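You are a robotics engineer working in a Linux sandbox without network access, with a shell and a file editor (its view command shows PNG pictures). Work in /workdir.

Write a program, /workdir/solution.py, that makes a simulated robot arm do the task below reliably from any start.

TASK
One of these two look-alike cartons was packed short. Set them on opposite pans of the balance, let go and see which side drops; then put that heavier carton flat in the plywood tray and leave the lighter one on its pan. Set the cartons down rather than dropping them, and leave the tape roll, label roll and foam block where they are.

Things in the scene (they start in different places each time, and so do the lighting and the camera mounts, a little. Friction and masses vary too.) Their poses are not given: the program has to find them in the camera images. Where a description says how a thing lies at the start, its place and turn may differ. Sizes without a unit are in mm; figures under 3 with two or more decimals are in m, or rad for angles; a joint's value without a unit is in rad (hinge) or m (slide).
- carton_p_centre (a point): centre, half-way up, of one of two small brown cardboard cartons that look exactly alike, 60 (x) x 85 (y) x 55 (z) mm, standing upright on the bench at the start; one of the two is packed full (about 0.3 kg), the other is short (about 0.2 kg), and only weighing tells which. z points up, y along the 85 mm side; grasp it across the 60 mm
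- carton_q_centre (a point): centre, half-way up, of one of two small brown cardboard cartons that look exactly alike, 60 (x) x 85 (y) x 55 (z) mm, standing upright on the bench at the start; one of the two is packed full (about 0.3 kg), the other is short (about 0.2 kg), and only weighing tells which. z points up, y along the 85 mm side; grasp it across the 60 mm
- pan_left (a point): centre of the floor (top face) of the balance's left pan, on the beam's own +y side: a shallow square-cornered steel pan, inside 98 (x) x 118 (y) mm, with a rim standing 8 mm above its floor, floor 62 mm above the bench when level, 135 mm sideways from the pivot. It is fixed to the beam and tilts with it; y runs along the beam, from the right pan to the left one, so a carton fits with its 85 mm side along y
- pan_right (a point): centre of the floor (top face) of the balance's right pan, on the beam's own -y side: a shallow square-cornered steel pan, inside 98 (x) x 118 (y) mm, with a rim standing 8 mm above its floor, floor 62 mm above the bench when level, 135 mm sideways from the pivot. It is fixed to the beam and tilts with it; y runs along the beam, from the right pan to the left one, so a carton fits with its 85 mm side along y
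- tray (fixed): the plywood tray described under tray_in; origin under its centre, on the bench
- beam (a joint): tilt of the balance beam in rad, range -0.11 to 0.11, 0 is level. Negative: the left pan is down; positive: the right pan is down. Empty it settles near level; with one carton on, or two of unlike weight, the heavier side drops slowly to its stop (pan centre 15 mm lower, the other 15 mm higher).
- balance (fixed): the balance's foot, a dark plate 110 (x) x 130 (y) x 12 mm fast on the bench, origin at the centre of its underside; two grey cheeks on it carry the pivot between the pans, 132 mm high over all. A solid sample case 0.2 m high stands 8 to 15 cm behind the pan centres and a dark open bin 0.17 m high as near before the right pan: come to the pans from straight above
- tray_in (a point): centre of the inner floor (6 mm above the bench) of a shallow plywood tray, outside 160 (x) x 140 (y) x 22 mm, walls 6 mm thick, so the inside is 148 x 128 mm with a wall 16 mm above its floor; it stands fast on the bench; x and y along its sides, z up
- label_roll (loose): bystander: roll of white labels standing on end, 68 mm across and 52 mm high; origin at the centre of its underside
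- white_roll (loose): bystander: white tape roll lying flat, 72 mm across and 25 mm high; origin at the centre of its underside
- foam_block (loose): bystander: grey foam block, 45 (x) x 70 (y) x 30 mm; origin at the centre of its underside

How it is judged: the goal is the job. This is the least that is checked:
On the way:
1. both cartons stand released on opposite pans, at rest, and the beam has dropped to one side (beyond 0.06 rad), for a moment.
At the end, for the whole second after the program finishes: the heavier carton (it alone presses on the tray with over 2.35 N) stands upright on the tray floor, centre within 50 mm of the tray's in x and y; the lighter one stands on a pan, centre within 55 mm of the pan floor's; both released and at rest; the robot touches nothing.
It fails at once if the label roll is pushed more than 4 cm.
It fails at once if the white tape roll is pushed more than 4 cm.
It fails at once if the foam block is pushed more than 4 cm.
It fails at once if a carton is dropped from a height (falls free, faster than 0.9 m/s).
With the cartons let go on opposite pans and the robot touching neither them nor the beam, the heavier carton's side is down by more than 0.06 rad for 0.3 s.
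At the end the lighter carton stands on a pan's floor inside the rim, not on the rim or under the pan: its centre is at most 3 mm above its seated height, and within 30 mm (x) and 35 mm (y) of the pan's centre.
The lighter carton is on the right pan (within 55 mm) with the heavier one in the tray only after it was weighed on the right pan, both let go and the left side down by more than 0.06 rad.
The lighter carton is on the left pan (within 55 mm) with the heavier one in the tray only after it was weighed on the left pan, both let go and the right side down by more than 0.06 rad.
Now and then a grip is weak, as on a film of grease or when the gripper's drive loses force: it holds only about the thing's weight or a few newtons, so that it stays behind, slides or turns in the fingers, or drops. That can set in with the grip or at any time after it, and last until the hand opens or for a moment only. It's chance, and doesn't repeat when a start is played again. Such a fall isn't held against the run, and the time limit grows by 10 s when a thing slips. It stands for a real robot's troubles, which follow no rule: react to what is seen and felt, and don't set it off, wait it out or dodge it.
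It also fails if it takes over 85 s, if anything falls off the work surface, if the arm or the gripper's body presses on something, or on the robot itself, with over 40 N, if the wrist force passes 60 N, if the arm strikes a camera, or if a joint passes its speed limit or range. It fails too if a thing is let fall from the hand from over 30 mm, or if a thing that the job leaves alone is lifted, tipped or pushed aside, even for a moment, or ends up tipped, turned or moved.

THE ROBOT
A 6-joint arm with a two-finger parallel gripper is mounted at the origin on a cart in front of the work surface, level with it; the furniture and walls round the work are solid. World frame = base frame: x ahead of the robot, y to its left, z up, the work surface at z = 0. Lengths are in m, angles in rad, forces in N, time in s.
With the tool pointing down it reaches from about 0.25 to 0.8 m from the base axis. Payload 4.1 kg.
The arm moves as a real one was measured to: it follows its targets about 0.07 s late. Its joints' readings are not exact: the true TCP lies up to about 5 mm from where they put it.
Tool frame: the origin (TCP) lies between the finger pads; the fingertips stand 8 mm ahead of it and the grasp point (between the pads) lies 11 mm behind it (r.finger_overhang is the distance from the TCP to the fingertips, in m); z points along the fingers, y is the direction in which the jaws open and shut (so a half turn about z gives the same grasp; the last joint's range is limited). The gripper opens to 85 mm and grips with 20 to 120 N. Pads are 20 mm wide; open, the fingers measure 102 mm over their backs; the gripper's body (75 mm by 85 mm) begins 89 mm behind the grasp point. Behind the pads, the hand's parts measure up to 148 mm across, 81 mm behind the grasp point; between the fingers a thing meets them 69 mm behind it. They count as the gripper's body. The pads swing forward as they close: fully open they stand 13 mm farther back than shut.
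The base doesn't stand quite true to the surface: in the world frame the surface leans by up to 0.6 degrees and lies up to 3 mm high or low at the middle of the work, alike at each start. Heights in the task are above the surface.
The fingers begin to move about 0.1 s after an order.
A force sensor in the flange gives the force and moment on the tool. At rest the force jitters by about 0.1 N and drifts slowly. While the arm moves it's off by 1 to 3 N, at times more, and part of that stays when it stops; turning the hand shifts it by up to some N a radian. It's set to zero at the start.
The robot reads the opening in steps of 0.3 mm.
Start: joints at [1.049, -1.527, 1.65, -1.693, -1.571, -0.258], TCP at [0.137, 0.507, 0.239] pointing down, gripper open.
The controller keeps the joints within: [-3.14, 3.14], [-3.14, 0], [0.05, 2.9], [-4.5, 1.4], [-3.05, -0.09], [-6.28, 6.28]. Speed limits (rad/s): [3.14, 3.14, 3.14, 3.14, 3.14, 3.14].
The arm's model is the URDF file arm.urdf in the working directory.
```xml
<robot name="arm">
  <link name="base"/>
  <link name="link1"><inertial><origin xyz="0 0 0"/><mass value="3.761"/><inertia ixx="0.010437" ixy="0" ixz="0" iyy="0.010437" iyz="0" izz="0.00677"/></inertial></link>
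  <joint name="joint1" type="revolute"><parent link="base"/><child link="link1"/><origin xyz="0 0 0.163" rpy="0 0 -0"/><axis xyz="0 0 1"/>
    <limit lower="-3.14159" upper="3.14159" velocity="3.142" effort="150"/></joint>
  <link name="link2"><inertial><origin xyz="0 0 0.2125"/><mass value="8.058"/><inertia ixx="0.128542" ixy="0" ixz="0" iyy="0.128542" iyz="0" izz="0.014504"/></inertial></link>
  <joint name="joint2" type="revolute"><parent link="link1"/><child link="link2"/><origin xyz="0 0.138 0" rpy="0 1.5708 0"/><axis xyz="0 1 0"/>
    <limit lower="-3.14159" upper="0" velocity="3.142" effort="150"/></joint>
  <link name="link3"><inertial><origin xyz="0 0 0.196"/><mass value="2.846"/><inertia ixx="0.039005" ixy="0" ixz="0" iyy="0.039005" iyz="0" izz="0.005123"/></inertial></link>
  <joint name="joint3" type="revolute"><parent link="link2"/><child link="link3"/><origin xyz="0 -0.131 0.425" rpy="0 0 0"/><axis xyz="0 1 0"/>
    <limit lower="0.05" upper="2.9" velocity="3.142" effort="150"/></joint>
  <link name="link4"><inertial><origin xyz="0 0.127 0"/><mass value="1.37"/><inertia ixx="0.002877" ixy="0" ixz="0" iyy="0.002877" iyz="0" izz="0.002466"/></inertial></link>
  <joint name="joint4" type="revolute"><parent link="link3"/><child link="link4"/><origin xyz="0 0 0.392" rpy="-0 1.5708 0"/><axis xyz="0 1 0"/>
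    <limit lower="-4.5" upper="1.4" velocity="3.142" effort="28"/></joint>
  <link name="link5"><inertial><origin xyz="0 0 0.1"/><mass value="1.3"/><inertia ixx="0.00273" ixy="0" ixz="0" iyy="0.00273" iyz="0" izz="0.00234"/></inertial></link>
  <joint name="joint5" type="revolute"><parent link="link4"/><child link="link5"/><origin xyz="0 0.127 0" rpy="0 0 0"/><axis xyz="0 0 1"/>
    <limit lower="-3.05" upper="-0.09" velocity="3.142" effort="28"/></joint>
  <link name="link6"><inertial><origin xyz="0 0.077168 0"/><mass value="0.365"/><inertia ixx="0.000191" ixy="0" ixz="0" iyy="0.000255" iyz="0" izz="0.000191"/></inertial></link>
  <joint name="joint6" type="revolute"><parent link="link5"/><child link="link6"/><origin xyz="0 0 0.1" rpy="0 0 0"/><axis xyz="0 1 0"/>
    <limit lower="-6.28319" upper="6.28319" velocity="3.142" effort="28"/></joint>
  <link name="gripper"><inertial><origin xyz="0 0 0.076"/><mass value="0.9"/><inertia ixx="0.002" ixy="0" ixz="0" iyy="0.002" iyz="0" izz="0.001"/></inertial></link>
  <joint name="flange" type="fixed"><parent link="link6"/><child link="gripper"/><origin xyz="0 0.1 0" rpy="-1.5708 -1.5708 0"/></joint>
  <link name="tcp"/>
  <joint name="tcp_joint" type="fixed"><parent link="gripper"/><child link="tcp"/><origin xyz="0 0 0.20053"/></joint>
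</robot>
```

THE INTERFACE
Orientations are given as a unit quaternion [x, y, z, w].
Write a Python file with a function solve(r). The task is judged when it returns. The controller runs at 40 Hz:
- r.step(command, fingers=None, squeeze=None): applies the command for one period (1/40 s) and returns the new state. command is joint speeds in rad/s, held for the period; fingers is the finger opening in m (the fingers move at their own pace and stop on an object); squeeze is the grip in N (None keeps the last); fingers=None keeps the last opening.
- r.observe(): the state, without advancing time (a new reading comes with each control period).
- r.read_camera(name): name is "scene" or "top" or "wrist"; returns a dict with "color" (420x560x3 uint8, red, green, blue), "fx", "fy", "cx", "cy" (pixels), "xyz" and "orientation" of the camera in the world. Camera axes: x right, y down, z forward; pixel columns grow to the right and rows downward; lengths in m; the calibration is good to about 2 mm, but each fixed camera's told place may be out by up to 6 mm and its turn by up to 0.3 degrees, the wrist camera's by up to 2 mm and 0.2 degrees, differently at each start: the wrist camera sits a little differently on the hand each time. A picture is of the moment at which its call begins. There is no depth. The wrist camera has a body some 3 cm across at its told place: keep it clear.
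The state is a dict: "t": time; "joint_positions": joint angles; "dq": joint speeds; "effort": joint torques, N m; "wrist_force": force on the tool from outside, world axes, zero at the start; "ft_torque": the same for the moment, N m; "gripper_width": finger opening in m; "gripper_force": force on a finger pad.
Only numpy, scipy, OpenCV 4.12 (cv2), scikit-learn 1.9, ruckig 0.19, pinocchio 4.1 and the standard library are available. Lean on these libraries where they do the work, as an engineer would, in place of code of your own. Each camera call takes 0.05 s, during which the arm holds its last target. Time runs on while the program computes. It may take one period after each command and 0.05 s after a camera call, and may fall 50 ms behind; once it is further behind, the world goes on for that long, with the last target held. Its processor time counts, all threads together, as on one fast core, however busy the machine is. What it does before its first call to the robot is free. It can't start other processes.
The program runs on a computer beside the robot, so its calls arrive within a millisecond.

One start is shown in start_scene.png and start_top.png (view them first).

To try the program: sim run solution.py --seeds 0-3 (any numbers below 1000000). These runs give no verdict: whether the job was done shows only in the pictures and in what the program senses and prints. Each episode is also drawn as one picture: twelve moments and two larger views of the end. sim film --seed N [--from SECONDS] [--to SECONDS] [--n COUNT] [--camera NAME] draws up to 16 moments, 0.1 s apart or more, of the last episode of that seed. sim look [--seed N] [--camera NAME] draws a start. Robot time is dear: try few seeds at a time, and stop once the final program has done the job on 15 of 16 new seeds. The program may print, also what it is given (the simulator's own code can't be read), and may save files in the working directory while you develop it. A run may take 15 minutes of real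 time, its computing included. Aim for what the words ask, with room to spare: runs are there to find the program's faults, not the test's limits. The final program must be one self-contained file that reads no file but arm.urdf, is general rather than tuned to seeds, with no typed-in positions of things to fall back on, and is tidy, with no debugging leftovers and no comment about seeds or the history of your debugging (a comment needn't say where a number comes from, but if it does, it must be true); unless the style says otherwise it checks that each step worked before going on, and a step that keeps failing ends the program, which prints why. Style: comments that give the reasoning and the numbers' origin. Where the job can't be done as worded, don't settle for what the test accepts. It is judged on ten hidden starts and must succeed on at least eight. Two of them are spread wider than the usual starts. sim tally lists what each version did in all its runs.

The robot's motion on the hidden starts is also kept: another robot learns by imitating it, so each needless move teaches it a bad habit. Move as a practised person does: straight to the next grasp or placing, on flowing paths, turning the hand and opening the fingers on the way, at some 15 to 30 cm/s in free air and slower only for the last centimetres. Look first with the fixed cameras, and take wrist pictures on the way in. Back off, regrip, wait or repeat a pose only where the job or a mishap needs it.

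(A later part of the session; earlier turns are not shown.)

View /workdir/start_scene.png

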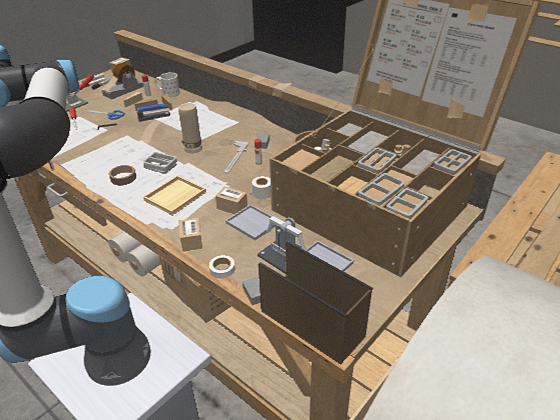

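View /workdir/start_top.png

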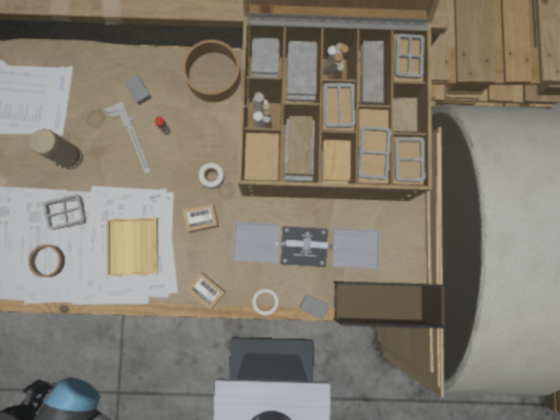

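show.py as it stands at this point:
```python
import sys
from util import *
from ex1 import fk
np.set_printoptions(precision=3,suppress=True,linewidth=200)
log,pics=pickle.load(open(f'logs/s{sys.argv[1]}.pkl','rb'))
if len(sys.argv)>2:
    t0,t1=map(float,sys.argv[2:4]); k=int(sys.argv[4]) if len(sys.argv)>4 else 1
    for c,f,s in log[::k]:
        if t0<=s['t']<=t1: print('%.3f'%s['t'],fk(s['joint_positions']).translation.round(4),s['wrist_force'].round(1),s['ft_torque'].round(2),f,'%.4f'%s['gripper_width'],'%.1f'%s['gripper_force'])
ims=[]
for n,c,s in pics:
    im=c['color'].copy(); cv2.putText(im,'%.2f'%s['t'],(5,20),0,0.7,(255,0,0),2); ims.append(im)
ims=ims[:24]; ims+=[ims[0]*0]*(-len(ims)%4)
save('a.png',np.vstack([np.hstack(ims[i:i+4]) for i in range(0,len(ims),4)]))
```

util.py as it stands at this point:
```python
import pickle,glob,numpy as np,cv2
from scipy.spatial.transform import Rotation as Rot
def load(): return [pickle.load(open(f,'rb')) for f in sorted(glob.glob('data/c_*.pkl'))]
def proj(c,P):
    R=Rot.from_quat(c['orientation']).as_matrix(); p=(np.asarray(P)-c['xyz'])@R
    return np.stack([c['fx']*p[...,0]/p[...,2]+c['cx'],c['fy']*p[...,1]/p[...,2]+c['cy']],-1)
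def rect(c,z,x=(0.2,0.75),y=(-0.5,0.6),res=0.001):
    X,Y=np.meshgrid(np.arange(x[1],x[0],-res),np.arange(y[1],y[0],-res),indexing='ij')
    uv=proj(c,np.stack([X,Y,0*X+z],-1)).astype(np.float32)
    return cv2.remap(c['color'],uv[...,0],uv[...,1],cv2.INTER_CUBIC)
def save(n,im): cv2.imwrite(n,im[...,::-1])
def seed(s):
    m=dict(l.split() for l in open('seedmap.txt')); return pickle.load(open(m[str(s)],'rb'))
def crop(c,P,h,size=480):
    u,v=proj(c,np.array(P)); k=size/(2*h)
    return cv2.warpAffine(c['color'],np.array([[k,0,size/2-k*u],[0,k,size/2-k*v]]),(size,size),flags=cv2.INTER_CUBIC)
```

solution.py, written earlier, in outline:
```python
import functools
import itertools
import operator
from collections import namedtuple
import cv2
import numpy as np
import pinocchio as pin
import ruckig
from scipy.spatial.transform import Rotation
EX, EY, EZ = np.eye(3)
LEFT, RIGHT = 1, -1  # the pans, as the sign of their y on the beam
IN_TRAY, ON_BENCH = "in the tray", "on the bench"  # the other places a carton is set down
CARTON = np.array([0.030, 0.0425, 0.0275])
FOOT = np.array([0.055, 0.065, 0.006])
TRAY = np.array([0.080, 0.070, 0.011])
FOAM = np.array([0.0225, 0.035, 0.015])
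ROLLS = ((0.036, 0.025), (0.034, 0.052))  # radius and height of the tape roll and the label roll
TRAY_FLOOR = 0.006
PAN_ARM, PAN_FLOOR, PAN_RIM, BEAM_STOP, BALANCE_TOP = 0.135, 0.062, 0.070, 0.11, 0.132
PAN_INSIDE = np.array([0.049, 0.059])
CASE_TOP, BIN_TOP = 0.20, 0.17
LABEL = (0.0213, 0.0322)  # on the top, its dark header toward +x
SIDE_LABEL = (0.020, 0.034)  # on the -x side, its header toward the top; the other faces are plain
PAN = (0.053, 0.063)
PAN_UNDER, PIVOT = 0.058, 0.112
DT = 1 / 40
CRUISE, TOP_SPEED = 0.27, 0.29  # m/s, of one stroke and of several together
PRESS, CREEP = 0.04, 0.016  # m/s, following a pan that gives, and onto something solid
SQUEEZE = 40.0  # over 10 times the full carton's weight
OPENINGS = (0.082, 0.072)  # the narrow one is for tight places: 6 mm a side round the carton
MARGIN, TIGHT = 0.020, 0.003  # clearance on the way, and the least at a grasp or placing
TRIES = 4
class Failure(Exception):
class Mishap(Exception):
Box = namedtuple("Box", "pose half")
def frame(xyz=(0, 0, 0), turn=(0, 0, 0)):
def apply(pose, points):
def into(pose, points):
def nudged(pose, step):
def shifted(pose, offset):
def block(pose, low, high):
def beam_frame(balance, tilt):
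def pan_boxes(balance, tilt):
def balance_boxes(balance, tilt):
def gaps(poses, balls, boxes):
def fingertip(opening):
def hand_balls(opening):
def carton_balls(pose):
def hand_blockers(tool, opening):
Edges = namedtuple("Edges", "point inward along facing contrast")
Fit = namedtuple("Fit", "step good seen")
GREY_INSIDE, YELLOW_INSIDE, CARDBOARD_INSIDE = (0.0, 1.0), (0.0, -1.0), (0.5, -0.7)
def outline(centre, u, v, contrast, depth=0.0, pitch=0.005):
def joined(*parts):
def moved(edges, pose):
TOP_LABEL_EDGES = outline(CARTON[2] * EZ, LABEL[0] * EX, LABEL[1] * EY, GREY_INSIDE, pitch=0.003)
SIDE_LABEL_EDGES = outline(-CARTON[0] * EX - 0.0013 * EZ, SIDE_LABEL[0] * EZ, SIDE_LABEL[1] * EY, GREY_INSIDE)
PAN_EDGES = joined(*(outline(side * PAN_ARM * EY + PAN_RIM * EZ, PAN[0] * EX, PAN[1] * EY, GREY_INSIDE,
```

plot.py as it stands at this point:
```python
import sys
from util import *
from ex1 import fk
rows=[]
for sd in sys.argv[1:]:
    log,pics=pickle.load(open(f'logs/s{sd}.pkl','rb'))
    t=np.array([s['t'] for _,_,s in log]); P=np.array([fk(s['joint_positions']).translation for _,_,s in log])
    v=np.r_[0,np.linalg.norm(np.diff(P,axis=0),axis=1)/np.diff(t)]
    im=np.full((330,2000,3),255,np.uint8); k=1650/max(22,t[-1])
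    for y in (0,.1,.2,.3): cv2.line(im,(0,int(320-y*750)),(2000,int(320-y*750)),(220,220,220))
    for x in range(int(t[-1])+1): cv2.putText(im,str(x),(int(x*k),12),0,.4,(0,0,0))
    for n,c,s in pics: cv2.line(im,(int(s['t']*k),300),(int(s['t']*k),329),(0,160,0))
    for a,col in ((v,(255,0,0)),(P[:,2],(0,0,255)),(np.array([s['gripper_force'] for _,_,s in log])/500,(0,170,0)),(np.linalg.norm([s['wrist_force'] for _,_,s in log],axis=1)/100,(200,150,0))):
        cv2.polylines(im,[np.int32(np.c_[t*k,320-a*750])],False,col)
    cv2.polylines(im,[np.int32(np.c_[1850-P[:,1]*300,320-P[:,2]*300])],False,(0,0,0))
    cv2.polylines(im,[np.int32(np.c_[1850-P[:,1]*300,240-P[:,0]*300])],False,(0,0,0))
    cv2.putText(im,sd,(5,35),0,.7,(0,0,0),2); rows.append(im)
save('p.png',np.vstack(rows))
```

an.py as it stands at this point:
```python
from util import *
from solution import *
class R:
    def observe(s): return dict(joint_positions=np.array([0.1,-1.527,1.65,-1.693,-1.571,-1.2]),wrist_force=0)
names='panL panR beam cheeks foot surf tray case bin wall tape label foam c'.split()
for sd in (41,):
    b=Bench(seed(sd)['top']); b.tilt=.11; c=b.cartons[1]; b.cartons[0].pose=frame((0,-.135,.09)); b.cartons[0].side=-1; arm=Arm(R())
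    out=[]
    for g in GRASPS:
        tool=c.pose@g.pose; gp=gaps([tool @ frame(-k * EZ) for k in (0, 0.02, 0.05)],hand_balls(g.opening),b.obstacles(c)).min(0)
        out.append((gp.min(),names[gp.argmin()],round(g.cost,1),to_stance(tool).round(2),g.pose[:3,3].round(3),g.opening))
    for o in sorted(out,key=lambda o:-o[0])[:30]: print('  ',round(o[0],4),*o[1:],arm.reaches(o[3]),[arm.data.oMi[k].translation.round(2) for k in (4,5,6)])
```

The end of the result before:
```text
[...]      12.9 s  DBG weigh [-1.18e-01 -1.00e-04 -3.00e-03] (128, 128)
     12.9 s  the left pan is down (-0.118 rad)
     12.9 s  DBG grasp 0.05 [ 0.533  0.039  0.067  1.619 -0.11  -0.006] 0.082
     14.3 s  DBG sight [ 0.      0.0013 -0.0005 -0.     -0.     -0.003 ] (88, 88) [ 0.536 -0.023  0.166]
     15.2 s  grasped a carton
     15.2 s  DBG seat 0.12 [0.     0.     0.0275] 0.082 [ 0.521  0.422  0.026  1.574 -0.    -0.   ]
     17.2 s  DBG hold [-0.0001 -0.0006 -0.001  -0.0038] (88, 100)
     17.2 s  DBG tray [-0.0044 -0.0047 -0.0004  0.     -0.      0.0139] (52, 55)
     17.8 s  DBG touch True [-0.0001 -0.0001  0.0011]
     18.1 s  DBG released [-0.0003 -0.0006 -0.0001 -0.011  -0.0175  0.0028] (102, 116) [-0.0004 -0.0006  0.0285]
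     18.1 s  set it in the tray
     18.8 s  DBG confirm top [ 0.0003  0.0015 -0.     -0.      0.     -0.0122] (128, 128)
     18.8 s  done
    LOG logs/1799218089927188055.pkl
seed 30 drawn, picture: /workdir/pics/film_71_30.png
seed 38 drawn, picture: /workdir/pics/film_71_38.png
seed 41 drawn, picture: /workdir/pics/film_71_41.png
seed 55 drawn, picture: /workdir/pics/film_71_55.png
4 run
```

```bash
cd /workdir; python3 show.py 41 2.7 3.6;echo; python3 show.py 30 3.3 4.2; python3 plot.py 30 38 41 55
```

View /workdir/p.png

View /workdir/pics/film_71_41.png

```text
2.717 [0.427 0.249 0.02 ] [ 0.5 -0.2  0.2] [ 0.   -0.04 -0.  ] 0.04 0.0648 0.0
2.742 [0.427 0.249 0.02 ] [ 0.5 -0.1  0.2] [ 0.01 -0.04 -0.01] 0.04 0.0612 0.0
2.767 [0.427 0.249 0.02 ] [-2.9 -2.9 14.5] [-0.61  0.89 -0.01] 0.04 0.0586 41.3
2.792 [0.427 0.249 0.02 ] [-1.6 -1.4  5.3] [-0.43  0.54 -0.03] 0.04 0.0582 41.9
2.817 [0.427 0.249 0.02 ] [-1.5 -1.   7.8] [-0.4   0.53 -0.01] 0.04 0.0582 42.2
2.842 [0.427 0.249 0.02 ] [-1.4 -0.9  7.3] [-0.4   0.47 -0.  ] 0.04 0.0582 42.2
2.867 [0.427 0.249 0.02 ] [ 0.1 -0.6  4.6] [-0.27  0.1  -0.01] 0.04 0.0582 42.0
2.892 [0.427 0.249 0.02 ] [1.3 0.1 0.1] [-0.07 -0.24  0.01] 0.04 0.0582 42.7
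2.917 [0.427 0.249 0.02 ] [ 0.2  0.3 -2.5] [ 0.   -0.03 -0.01] 0.04 0.0582 43.1
2.942 [0.426 0.249 0.021] [ 0.1  0.5 -2.4] [ 0.01 -0.03 -0.  ] 0.04 0.0582 43.1
2.967 [0.426 0.248 0.022] [ 0.6  0.3 -2.5] [ 0.01 -0.03 -0.01] 0.04 0.0582 43.1
2.992 [0.426 0.248 0.023] [ 0.9  0.1 -1.9] [ 0.   -0.03 -0.01] 0.04 0.0595 14.1
3.017 [0.426 0.248 0.025] [ 1.5  0.1 -1.9] [ 0.02 -0.05 -0.01] 0.04 0.0595 10.3
3.042 [0.426 0.248 0.028] [ 1.6 -3.  -2.2] [-0.38 -0.11 -0.  ] 0.04 0.0599 5.7
3.067 [0.426 0.248 0.031] [ 0.2 -0.3 -1.8] [-0.03 -0.02 -0.01] 0.04 0.0599 5.3
3.092 [0.426 0.248 0.035] [-0.2 -0.1 -2.5] [-0.03 -0.03 -0.  ] 0.04 0.0599 4.8
3.117 [0.426 0.248 0.039] [ 0.3 -0.6 -1.4] [-0.08 -0.03  0.  ] 0.04 0.0599 4.3
3.142 [0.426 0.248 0.044] [ 0.9  0.3 -2.4] [-0.04 -0.03 -0.01] 0.04 0.0599 3.8
3.167 [0.426 0.248 0.05 ] [ 0.5  1.6 -1.3] [ 0.11 -0.   -0.01] 0.04 0.0599 3.2
3.192 [0.426 0.248 0.056] [ 0.6  1.  -1.4] [ 0.25  0.02 -0.  ] 0.04 0.0595 2.3
3.217 [0.427 0.248 0.062] [ 1.   0.3 -1.1] [ 0.03 -0.01 -0.  ] 0.04 0.0553 0.0
3.242 [0.427 0.248 0.069] [ 0.8  1.8 -1.8] [ 0.09  0.01 -0.  ] 0.04 0.0493 0.0
3.267 [0.427 0.247 0.076] [ 0.6  0.7 -1.8] [ 0.1   0.03 -0.  ] 0.04 0.0438 0.0
3.292 [0.428 0.246 0.082] [ 0.3 -0.2 -0.9] [ 0.11  0.04 -0.  ] 0.04 0.0408 0.0
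3.317 [0.428 0.244 0.089] [-0.   0.1  0.7] [0.06 0.03 0.  ] 0.04 0.0401 0.0
3.342 [0.429 0.242 0.095] [ 0.3 -0.2  0.2] [ 0.04 -0.01 -0.02] 0.04 0.0401 0.0
3.367 [0.43  0.24  0.101] [ 0.4 -0.2  1.6] [-0.02 -0.02  0.  ] 0.04 0.0401 0.0
3.392 [0.431 0.238 0.105] [ 1.  -1.3  2.2] [-0.04 -0.04 -0.  ] 0.04 0.0401 0.0
3.417 [0.432 0.236 0.109] [1.  0.1 1. ] [-0.08 -0.05 -0.  ] 0.04 0.0401 0.0
3.442 [0.433 0.234 0.112] [ 0.5 -0.1  1.5] [-0.08 -0.05 -0.  ] 0.04 0.0401 0.0
3.467 [0.433 0.233 0.115] [ 0.7 -1.4  1.5] [-0.11 -0.06 -0.  ] 0.04 0.0401 0.0
3.492 [0.434 0.232 0.116] [ 0.8 -1.   1.8] [-0.11 -0.06  0.  ] 0.04 0.0401 0.0
3.517 [0.434 0.231 0.117] [ 0.1 -0.5  1.7] [-0.08 -0.05 -0.01] 0.082 0.0401 0.0
3.542 [0.434 0.231 0.117] [-0.2 -0.6  1. ] [-0.05 -0.05  0.  ] 0.082 0.0401 0.0
3.567 [0.434 0.231 0.118] [-0.3 -0.1  0.2] [-0.01 -0.01 -0.  ] 0.082 0.0401 0.0
3.592 [0.434 0.231 0.118] [-0.1  0.2  0.2] [-0.01 -0.02  0.  ] 0.082 0.0401 0.0

3.300 [0.649 0.235 0.019] [-1.1 -1.3  0.1] [ 0.   -0.03 -0.02] 0.04 0.0648 0.0
3.325 [0.649 0.235 0.019] [-1.8 -8.5  1.8] [-1.47  0.23 -0.  ] 0.04 0.0612 1.1
3.350 [0.649 0.235 0.019] [-2.6 -2.9  3.5] [-0.23  0.34 -0.01] 0.04 0.0582 44.4
3.375 [0.649 0.235 0.02 ] [-1.4 -2.   5. ] [-0.09  0.18  0.  ] 0.04 0.0582 44.9
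3.400 [0.649 0.235 0.02 ] [-0.9 -1.6  5.1] [-0.03  0.1   0.01] 0.04 0.0582 44.6
3.425 [0.649 0.235 0.02 ] [-0.8 -1.5  3.8] [-0.01  0.05  0.  ] 0.04 0.0582 44.6
3.450 [0.649 0.235 0.02 ] [ 0.2 -1.5  2.1] [ 0.04 -0.19  0.01] 0.04 0.0582 44.5
3.475 [0.649 0.235 0.02 ] [-0.2 -1.7 -0.3] [ 0.06 -0.16 -0.01] 0.04 0.0582 44.1
3.500 [0.649 0.235 0.02 ] [-0.1 -1.9 -2.2] [ 0.01 -0.04  0.01] 0.04 0.0582 44.0
3.525 [0.649 0.235 0.02 ] [-0.1 -2.  -2.5] [0.03 0.02 0.01] 0.04 0.0582 44.0
3.550 [0.649 0.235 0.021] [-0.4 -2.3 -2.3] [ 0.   -0.02  0.02] 0.04 0.0582 44.0
3.575 [0.648 0.235 0.022] [-0.4 -1.2 -3.7] [ 0.06 -0.04  0.  ] 0.04 0.0586 37.7
3.600 [0.648 0.235 0.024] [-0.6 -2.2 -3.2] [ 0.03 -0.02 -0.01] 0.04 0.0595 12.0
3.625 [0.648 0.235 0.027] [-0.1 -1.9 -2.2] [ 0.02 -0.02  0.01] 0.04 0.0599 6.2
3.650 [0.648 0.235 0.03 ] [-1.3 -0.9 -2.7] [ 0.31 -0.14 -0.01] 0.04 0.0599 4.3
3.675 [0.648 0.235 0.034] [-0.5 -0.5 -1.6] [ 0.09 -0.05  0.  ] 0.04 0.0599 3.9
3.700 [0.648 0.235 0.038] [-1.2 -1.2 -1.8] [ 0.   -0.01  0.  ] 0.04 0.0599 3.5
3.725 [0.648 0.235 0.043] [-1.1 -1.3 -1.3] [-0.08  0.02  0.  ] 0.04 0.0599 3.1
3.750 [0.648 0.235 0.049] [-0.4 -2.1 -2.3] [-0.11  0.02  0.01] 0.04 0.0599 2.6
3.775 [0.648 0.235 0.055] [ 0.4 -0.8 -1.1] [ 0.23 -0.12  0.01] 0.04 0.0595 3.1
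3.800 [0.648 0.235 0.062] [ 1.  -1.1 -0.4] [ 0.11 -0.05  0.  ] 0.04 0.0563 0.0
3.825 [0.648 0.234 0.068] [-0.2 -1.5  0.8] [ 0.11 -0.07 -0.01] 0.04 0.0507 0.0
3.850 [0.648 0.233 0.075] [-0.1 -0.9 -0.2] [ 0.15 -0.09  0.01] 0.04 0.0447 0.0
3.875 [0.647 0.232 0.082] [-1.6 -0.7  0.4] [ 0.16 -0.1   0.  ] 0.04 0.0408 0.0
3.900 [0.646 0.23  0.088] [-1.1 -1.   0.3] [ 0.16 -0.08  0.01] 0.04 0.0401 0.0
3.925 [0.645 0.228 0.095] [-1.3 -1.6  2. ] [ 0.1  -0.05 -0.01] 0.04 0.0401 0.0
3.950 [0.644 0.226 0.101] [-0.3 -2.1  1.1] [ 0.06 -0.04  0.01] 0.04 0.0401 0.0
3.975 [0.643 0.223 0.106] [-0.4 -1.3  1.6] [-0.01 -0.   -0.  ] 0.04 0.0401 0.0
4.000 [0.642 0.221 0.111] [-0.  -3.   2.2] [-0.03  0.03  0.03] 0.04 0.0401 0.0
4.025 [0.641 0.218 0.114] [-1.1 -3.   1.7] [-0.06  0.03 -0.01] 0.04 0.0401 0.0
4.050 [0.64  0.216 0.117] [-1.8 -2.5  0.9] [-0.1   0.04 -0.  ] 0.04 0.0401 0.0
4.075 [0.639 0.215 0.12 ] [-1.  -3.4  1. ] [-0.11  0.06  0.02] 0.04 0.0401 0.0
4.100 [0.639 0.214 0.121] [-1.5 -2.9  0.1] [-0.11  0.05 -0.  ] 0.04 0.0401 0.0
4.125 [0.638 0.213 0.122] [-1.8 -2.2  0.5] [-0.09  0.01 -0.  ] 0.082 0.0401 0.0
4.150 [0.638 0.213 0.122] [-1.2 -2.   0.6] [-0.04  0.   -0.01] 0.082 0.0401 0.0
4.175 [0.638 0.213 0.123] [-0.7 -1.9  0.1] [-0.01 -0.01  0.01] 0.082 0.0401 0.0
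4.200 [0.638 0.213 0.123] [-1.1 -1.6 -0.4] [ 0.01 -0.02 -0.01] 0.082 0.0401 0.0
```

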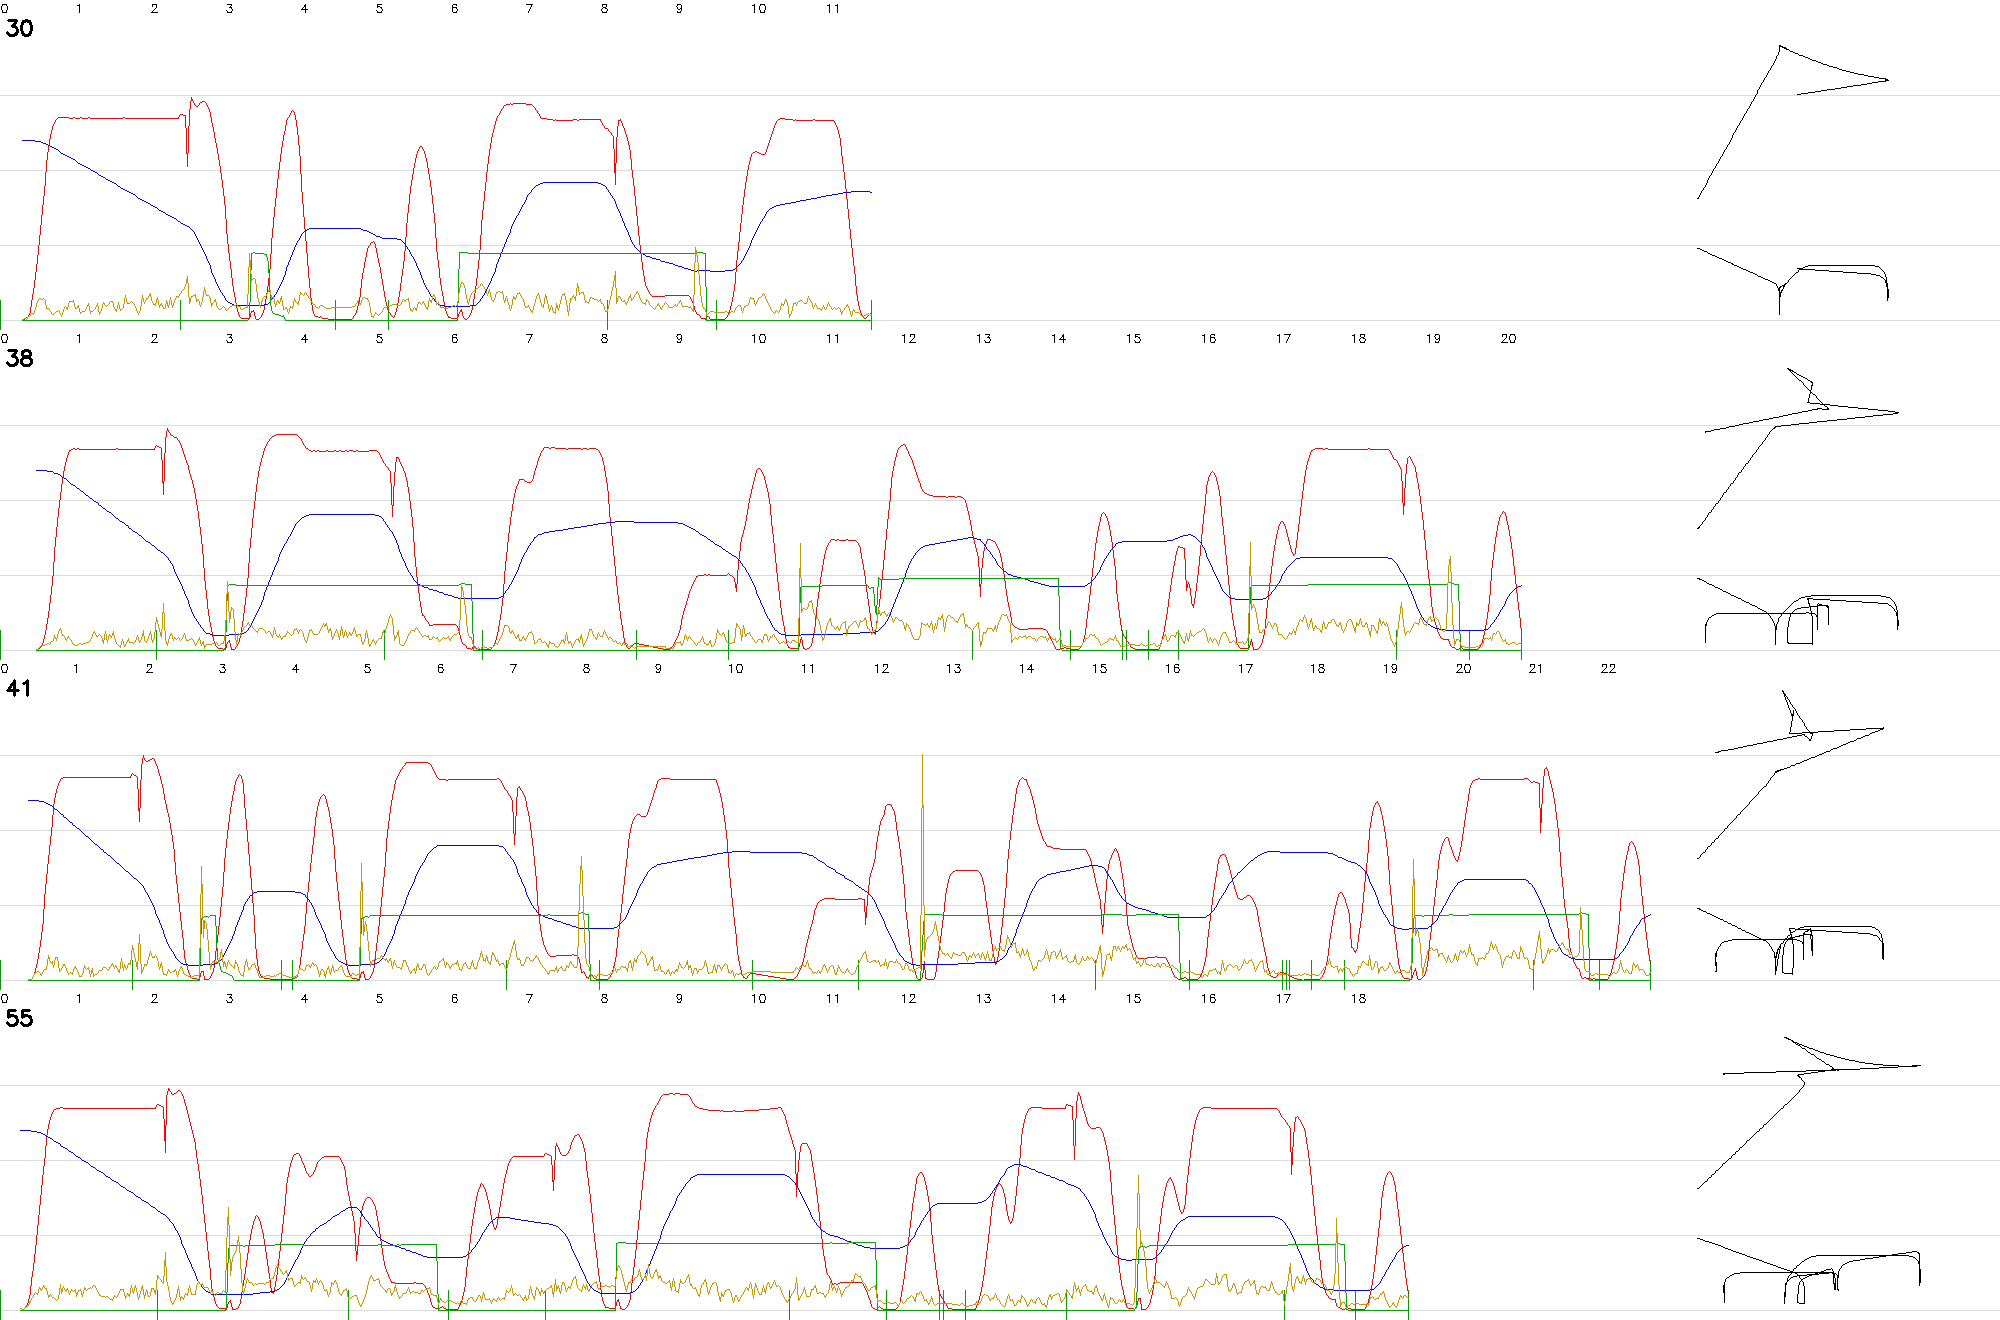

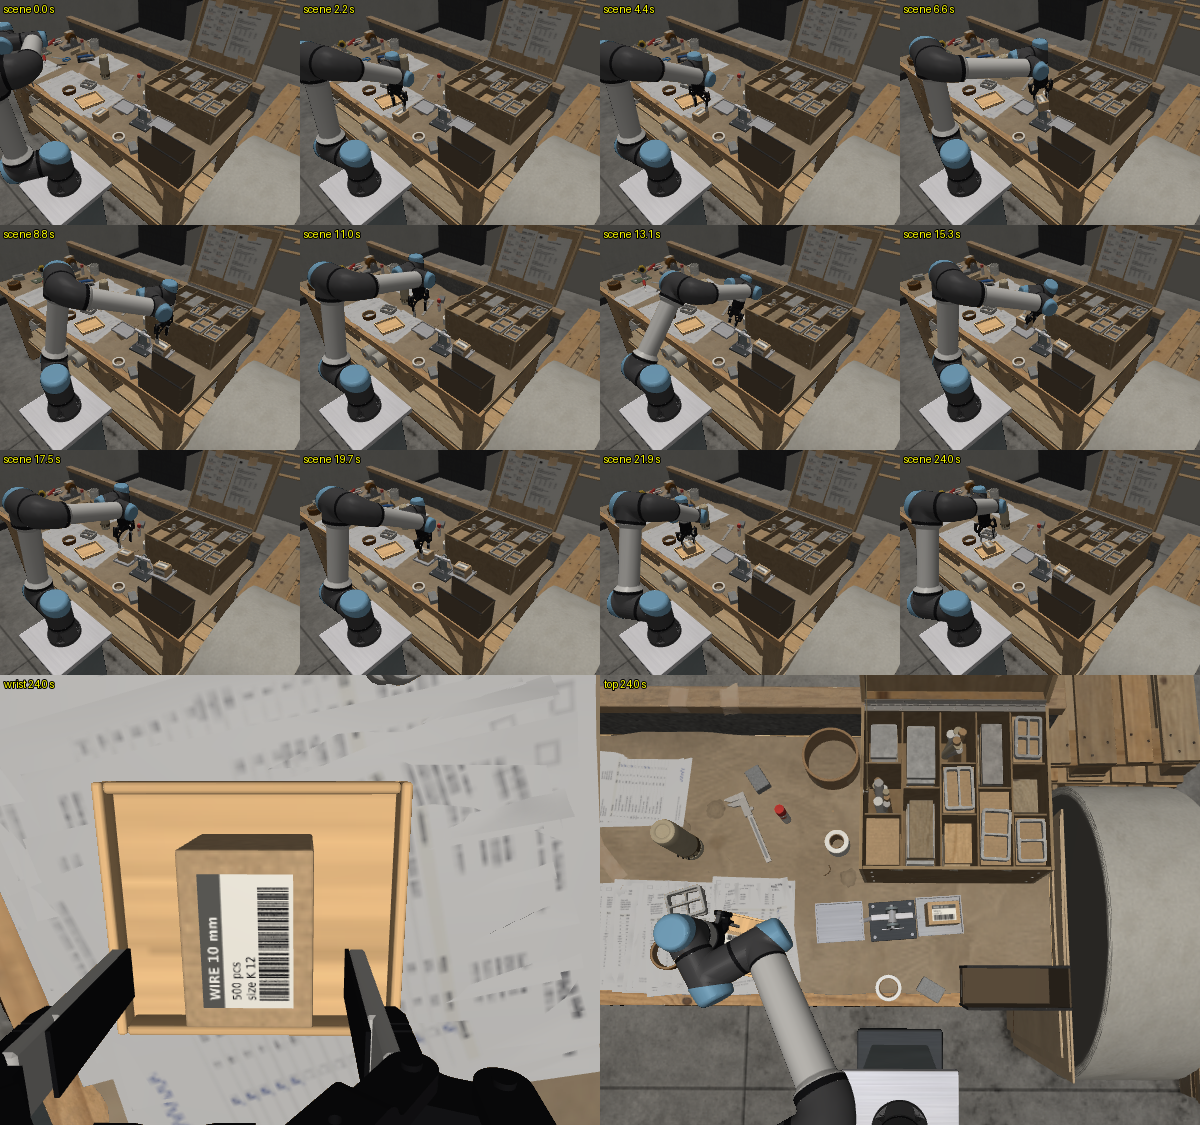

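```bash
cd /workdir; cat > replay.py <<'E'
import sys
from util import *
import solution as S
class Rp:
    def __init__(s,sd): s.log,s.pics=pickle.load(open(f'logs/s{sd}.pkl','rb')); s.i=0; s.j=0
    def observe(s): return s.pics[0][2] if s.i==0 else s.log[s.i-1][2]
    def step(s,*a,**k): s.i+=1; return s.log[s.i-1][2]
    def read_camera(s,n): s.j+=1; assert s.pics[s.j-1][0]==n; return s.pics[s.j-1][1]
def replay(sd):
    j=S.Job(Rp(sd))
    try: j.run()
    except (S.Failure,IndexError,AssertionError) as e: print('END',repr(e))
    return j
E
cat > an.py <<'E'
from replay import *
from solution import *
j=replay(30); b=j.bench; c=j.carton; arm=j.arm
names='panL panR beam cheeks foot surf tray case bin wall tape label foam c'.split()
print(b.balance[:3,3],b.tilt,b.shift,c.pose[:3,3])
out=[]
for g in GRASPS:
    tool=c.pose@g.pose; gp=gaps([tool @ frame(-k * EZ) for k in (0, 0.02, 0.05)],hand_balls(g.opening),b.obstacles(c)).min(0)
    out.append((gp.min(),names[gp.argmin()],round(g.cost,1),to_stance(tool).round(2),g.pose[:3,3].round(3),g.opening))
for o in sorted(out,key=lambda o:-o[0])[:10]: print('  ',round(o[0],4),*o[1:],arm.reaches(o[3]),[arm.data.oMi[k].translation.round(3) for k in (4,5,6)])
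E
python3 an.py | tail -13
```

```text
       -4.19023403e-08, -2.44095682e-02]), good=39, seen=41) [0.50109234 0.16671901 0.02182572] -2.303834612632515
END Failure('there is no room to grasp the carton')
[ 0.50172922  0.0054475  -0.00567428] 0.11 [ 0.0141716   0.00674165 -0.00305902] [0.50090448 0.16793005 0.02182633]
   0.0112 panL 5.3 [ 0.49  0.18  0.02 -0.76 -0.78 -0.82] [-0.    -0.021 -0.006] 0.082 False [array([0.29 , 0.211, 0.109]), array([0.217, 0.315, 0.109]), array([0.293, 0.367, 0.148])]
   0.0109 surf 5.8 [ 0.49  0.18  0.02 -0.76 -0.78 -0.82] [-0.    -0.021 -0.006] 0.072 False [array([0.29 , 0.211, 0.109]), array([0.217, 0.315, 0.109]), array([0.293, 0.367, 0.148])]
   0.0069 panL 4.6 [ 0.49  0.18  0.02 -0.76 -0.78 -0.82] [-0.    -0.021  0.   ] 0.082 False [array([0.29 , 0.211, 0.109]), array([0.217, 0.315, 0.109]), array([0.293, 0.367, 0.148])]
   0.0063 panL 5.1 [ 0.49  0.18  0.02 -0.76 -0.78 -0.82] [-0.    -0.021  0.   ] 0.072 False [array([0.29 , 0.211, 0.109]), array([0.217, 0.315, 0.109]), array([0.293, 0.367, 0.148])]
   0.0058 surf 4.6 [ 0.49  0.18  0.02  2.38 -0.78 -0.82] [-0.    -0.021  0.   ] 0.082 False [array([0.29 , 0.211, 0.108]), array([0.217, 0.315, 0.108]), array([0.293, 0.367, 0.148])]
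   0.0058 surf 5.1 [ 0.49  0.18  0.02  2.38 -0.78 -0.82] [-0.    -0.021  0.   ] 0.072 False [array([0.29 , 0.211, 0.108]), array([0.217, 0.315, 0.108]), array([0.293, 0.367, 0.148])]
   0.0057 panL 4.8 [ 0.49  0.18  0.02 -0.76 -0.78 -0.82] [-0.    -0.013 -0.006] 0.082 False [array([0.29 , 0.211, 0.109]), array([0.217, 0.315, 0.109]), array([0.293, 0.367, 0.148])]
   0.0057 panL 5.3 [ 0.49  0.18  0.02 -0.76 -0.78 -0.82] [-0.    -0.013 -0.006] 0.072 False [array([0.29 , 0.211, 0.109]), array([0.217, 0.315, 0.109]), array([0.293, 0.367, 0.148])]
   0.0026 panL 4.1 [ 0.49  0.18  0.02 -0.76 -0.78 -0.82] [-0.    -0.013  0.   ] 0.082 False [array([0.29 , 0.211, 0.109]), array([0.217, 0.315, 0.109]), array([0.293, 0.367, 0.148])]
   0.0026 panL 4.1 [ 0.49  0.18  0.02  2.38 -0.78 -0.82] [-0.    -0.013  0.   ] 0.082 False [array([0.29 , 0.211, 0.108]), array([0.217, 0.315, 0.108]), array([0.293, 0.367, 0.148])]
```

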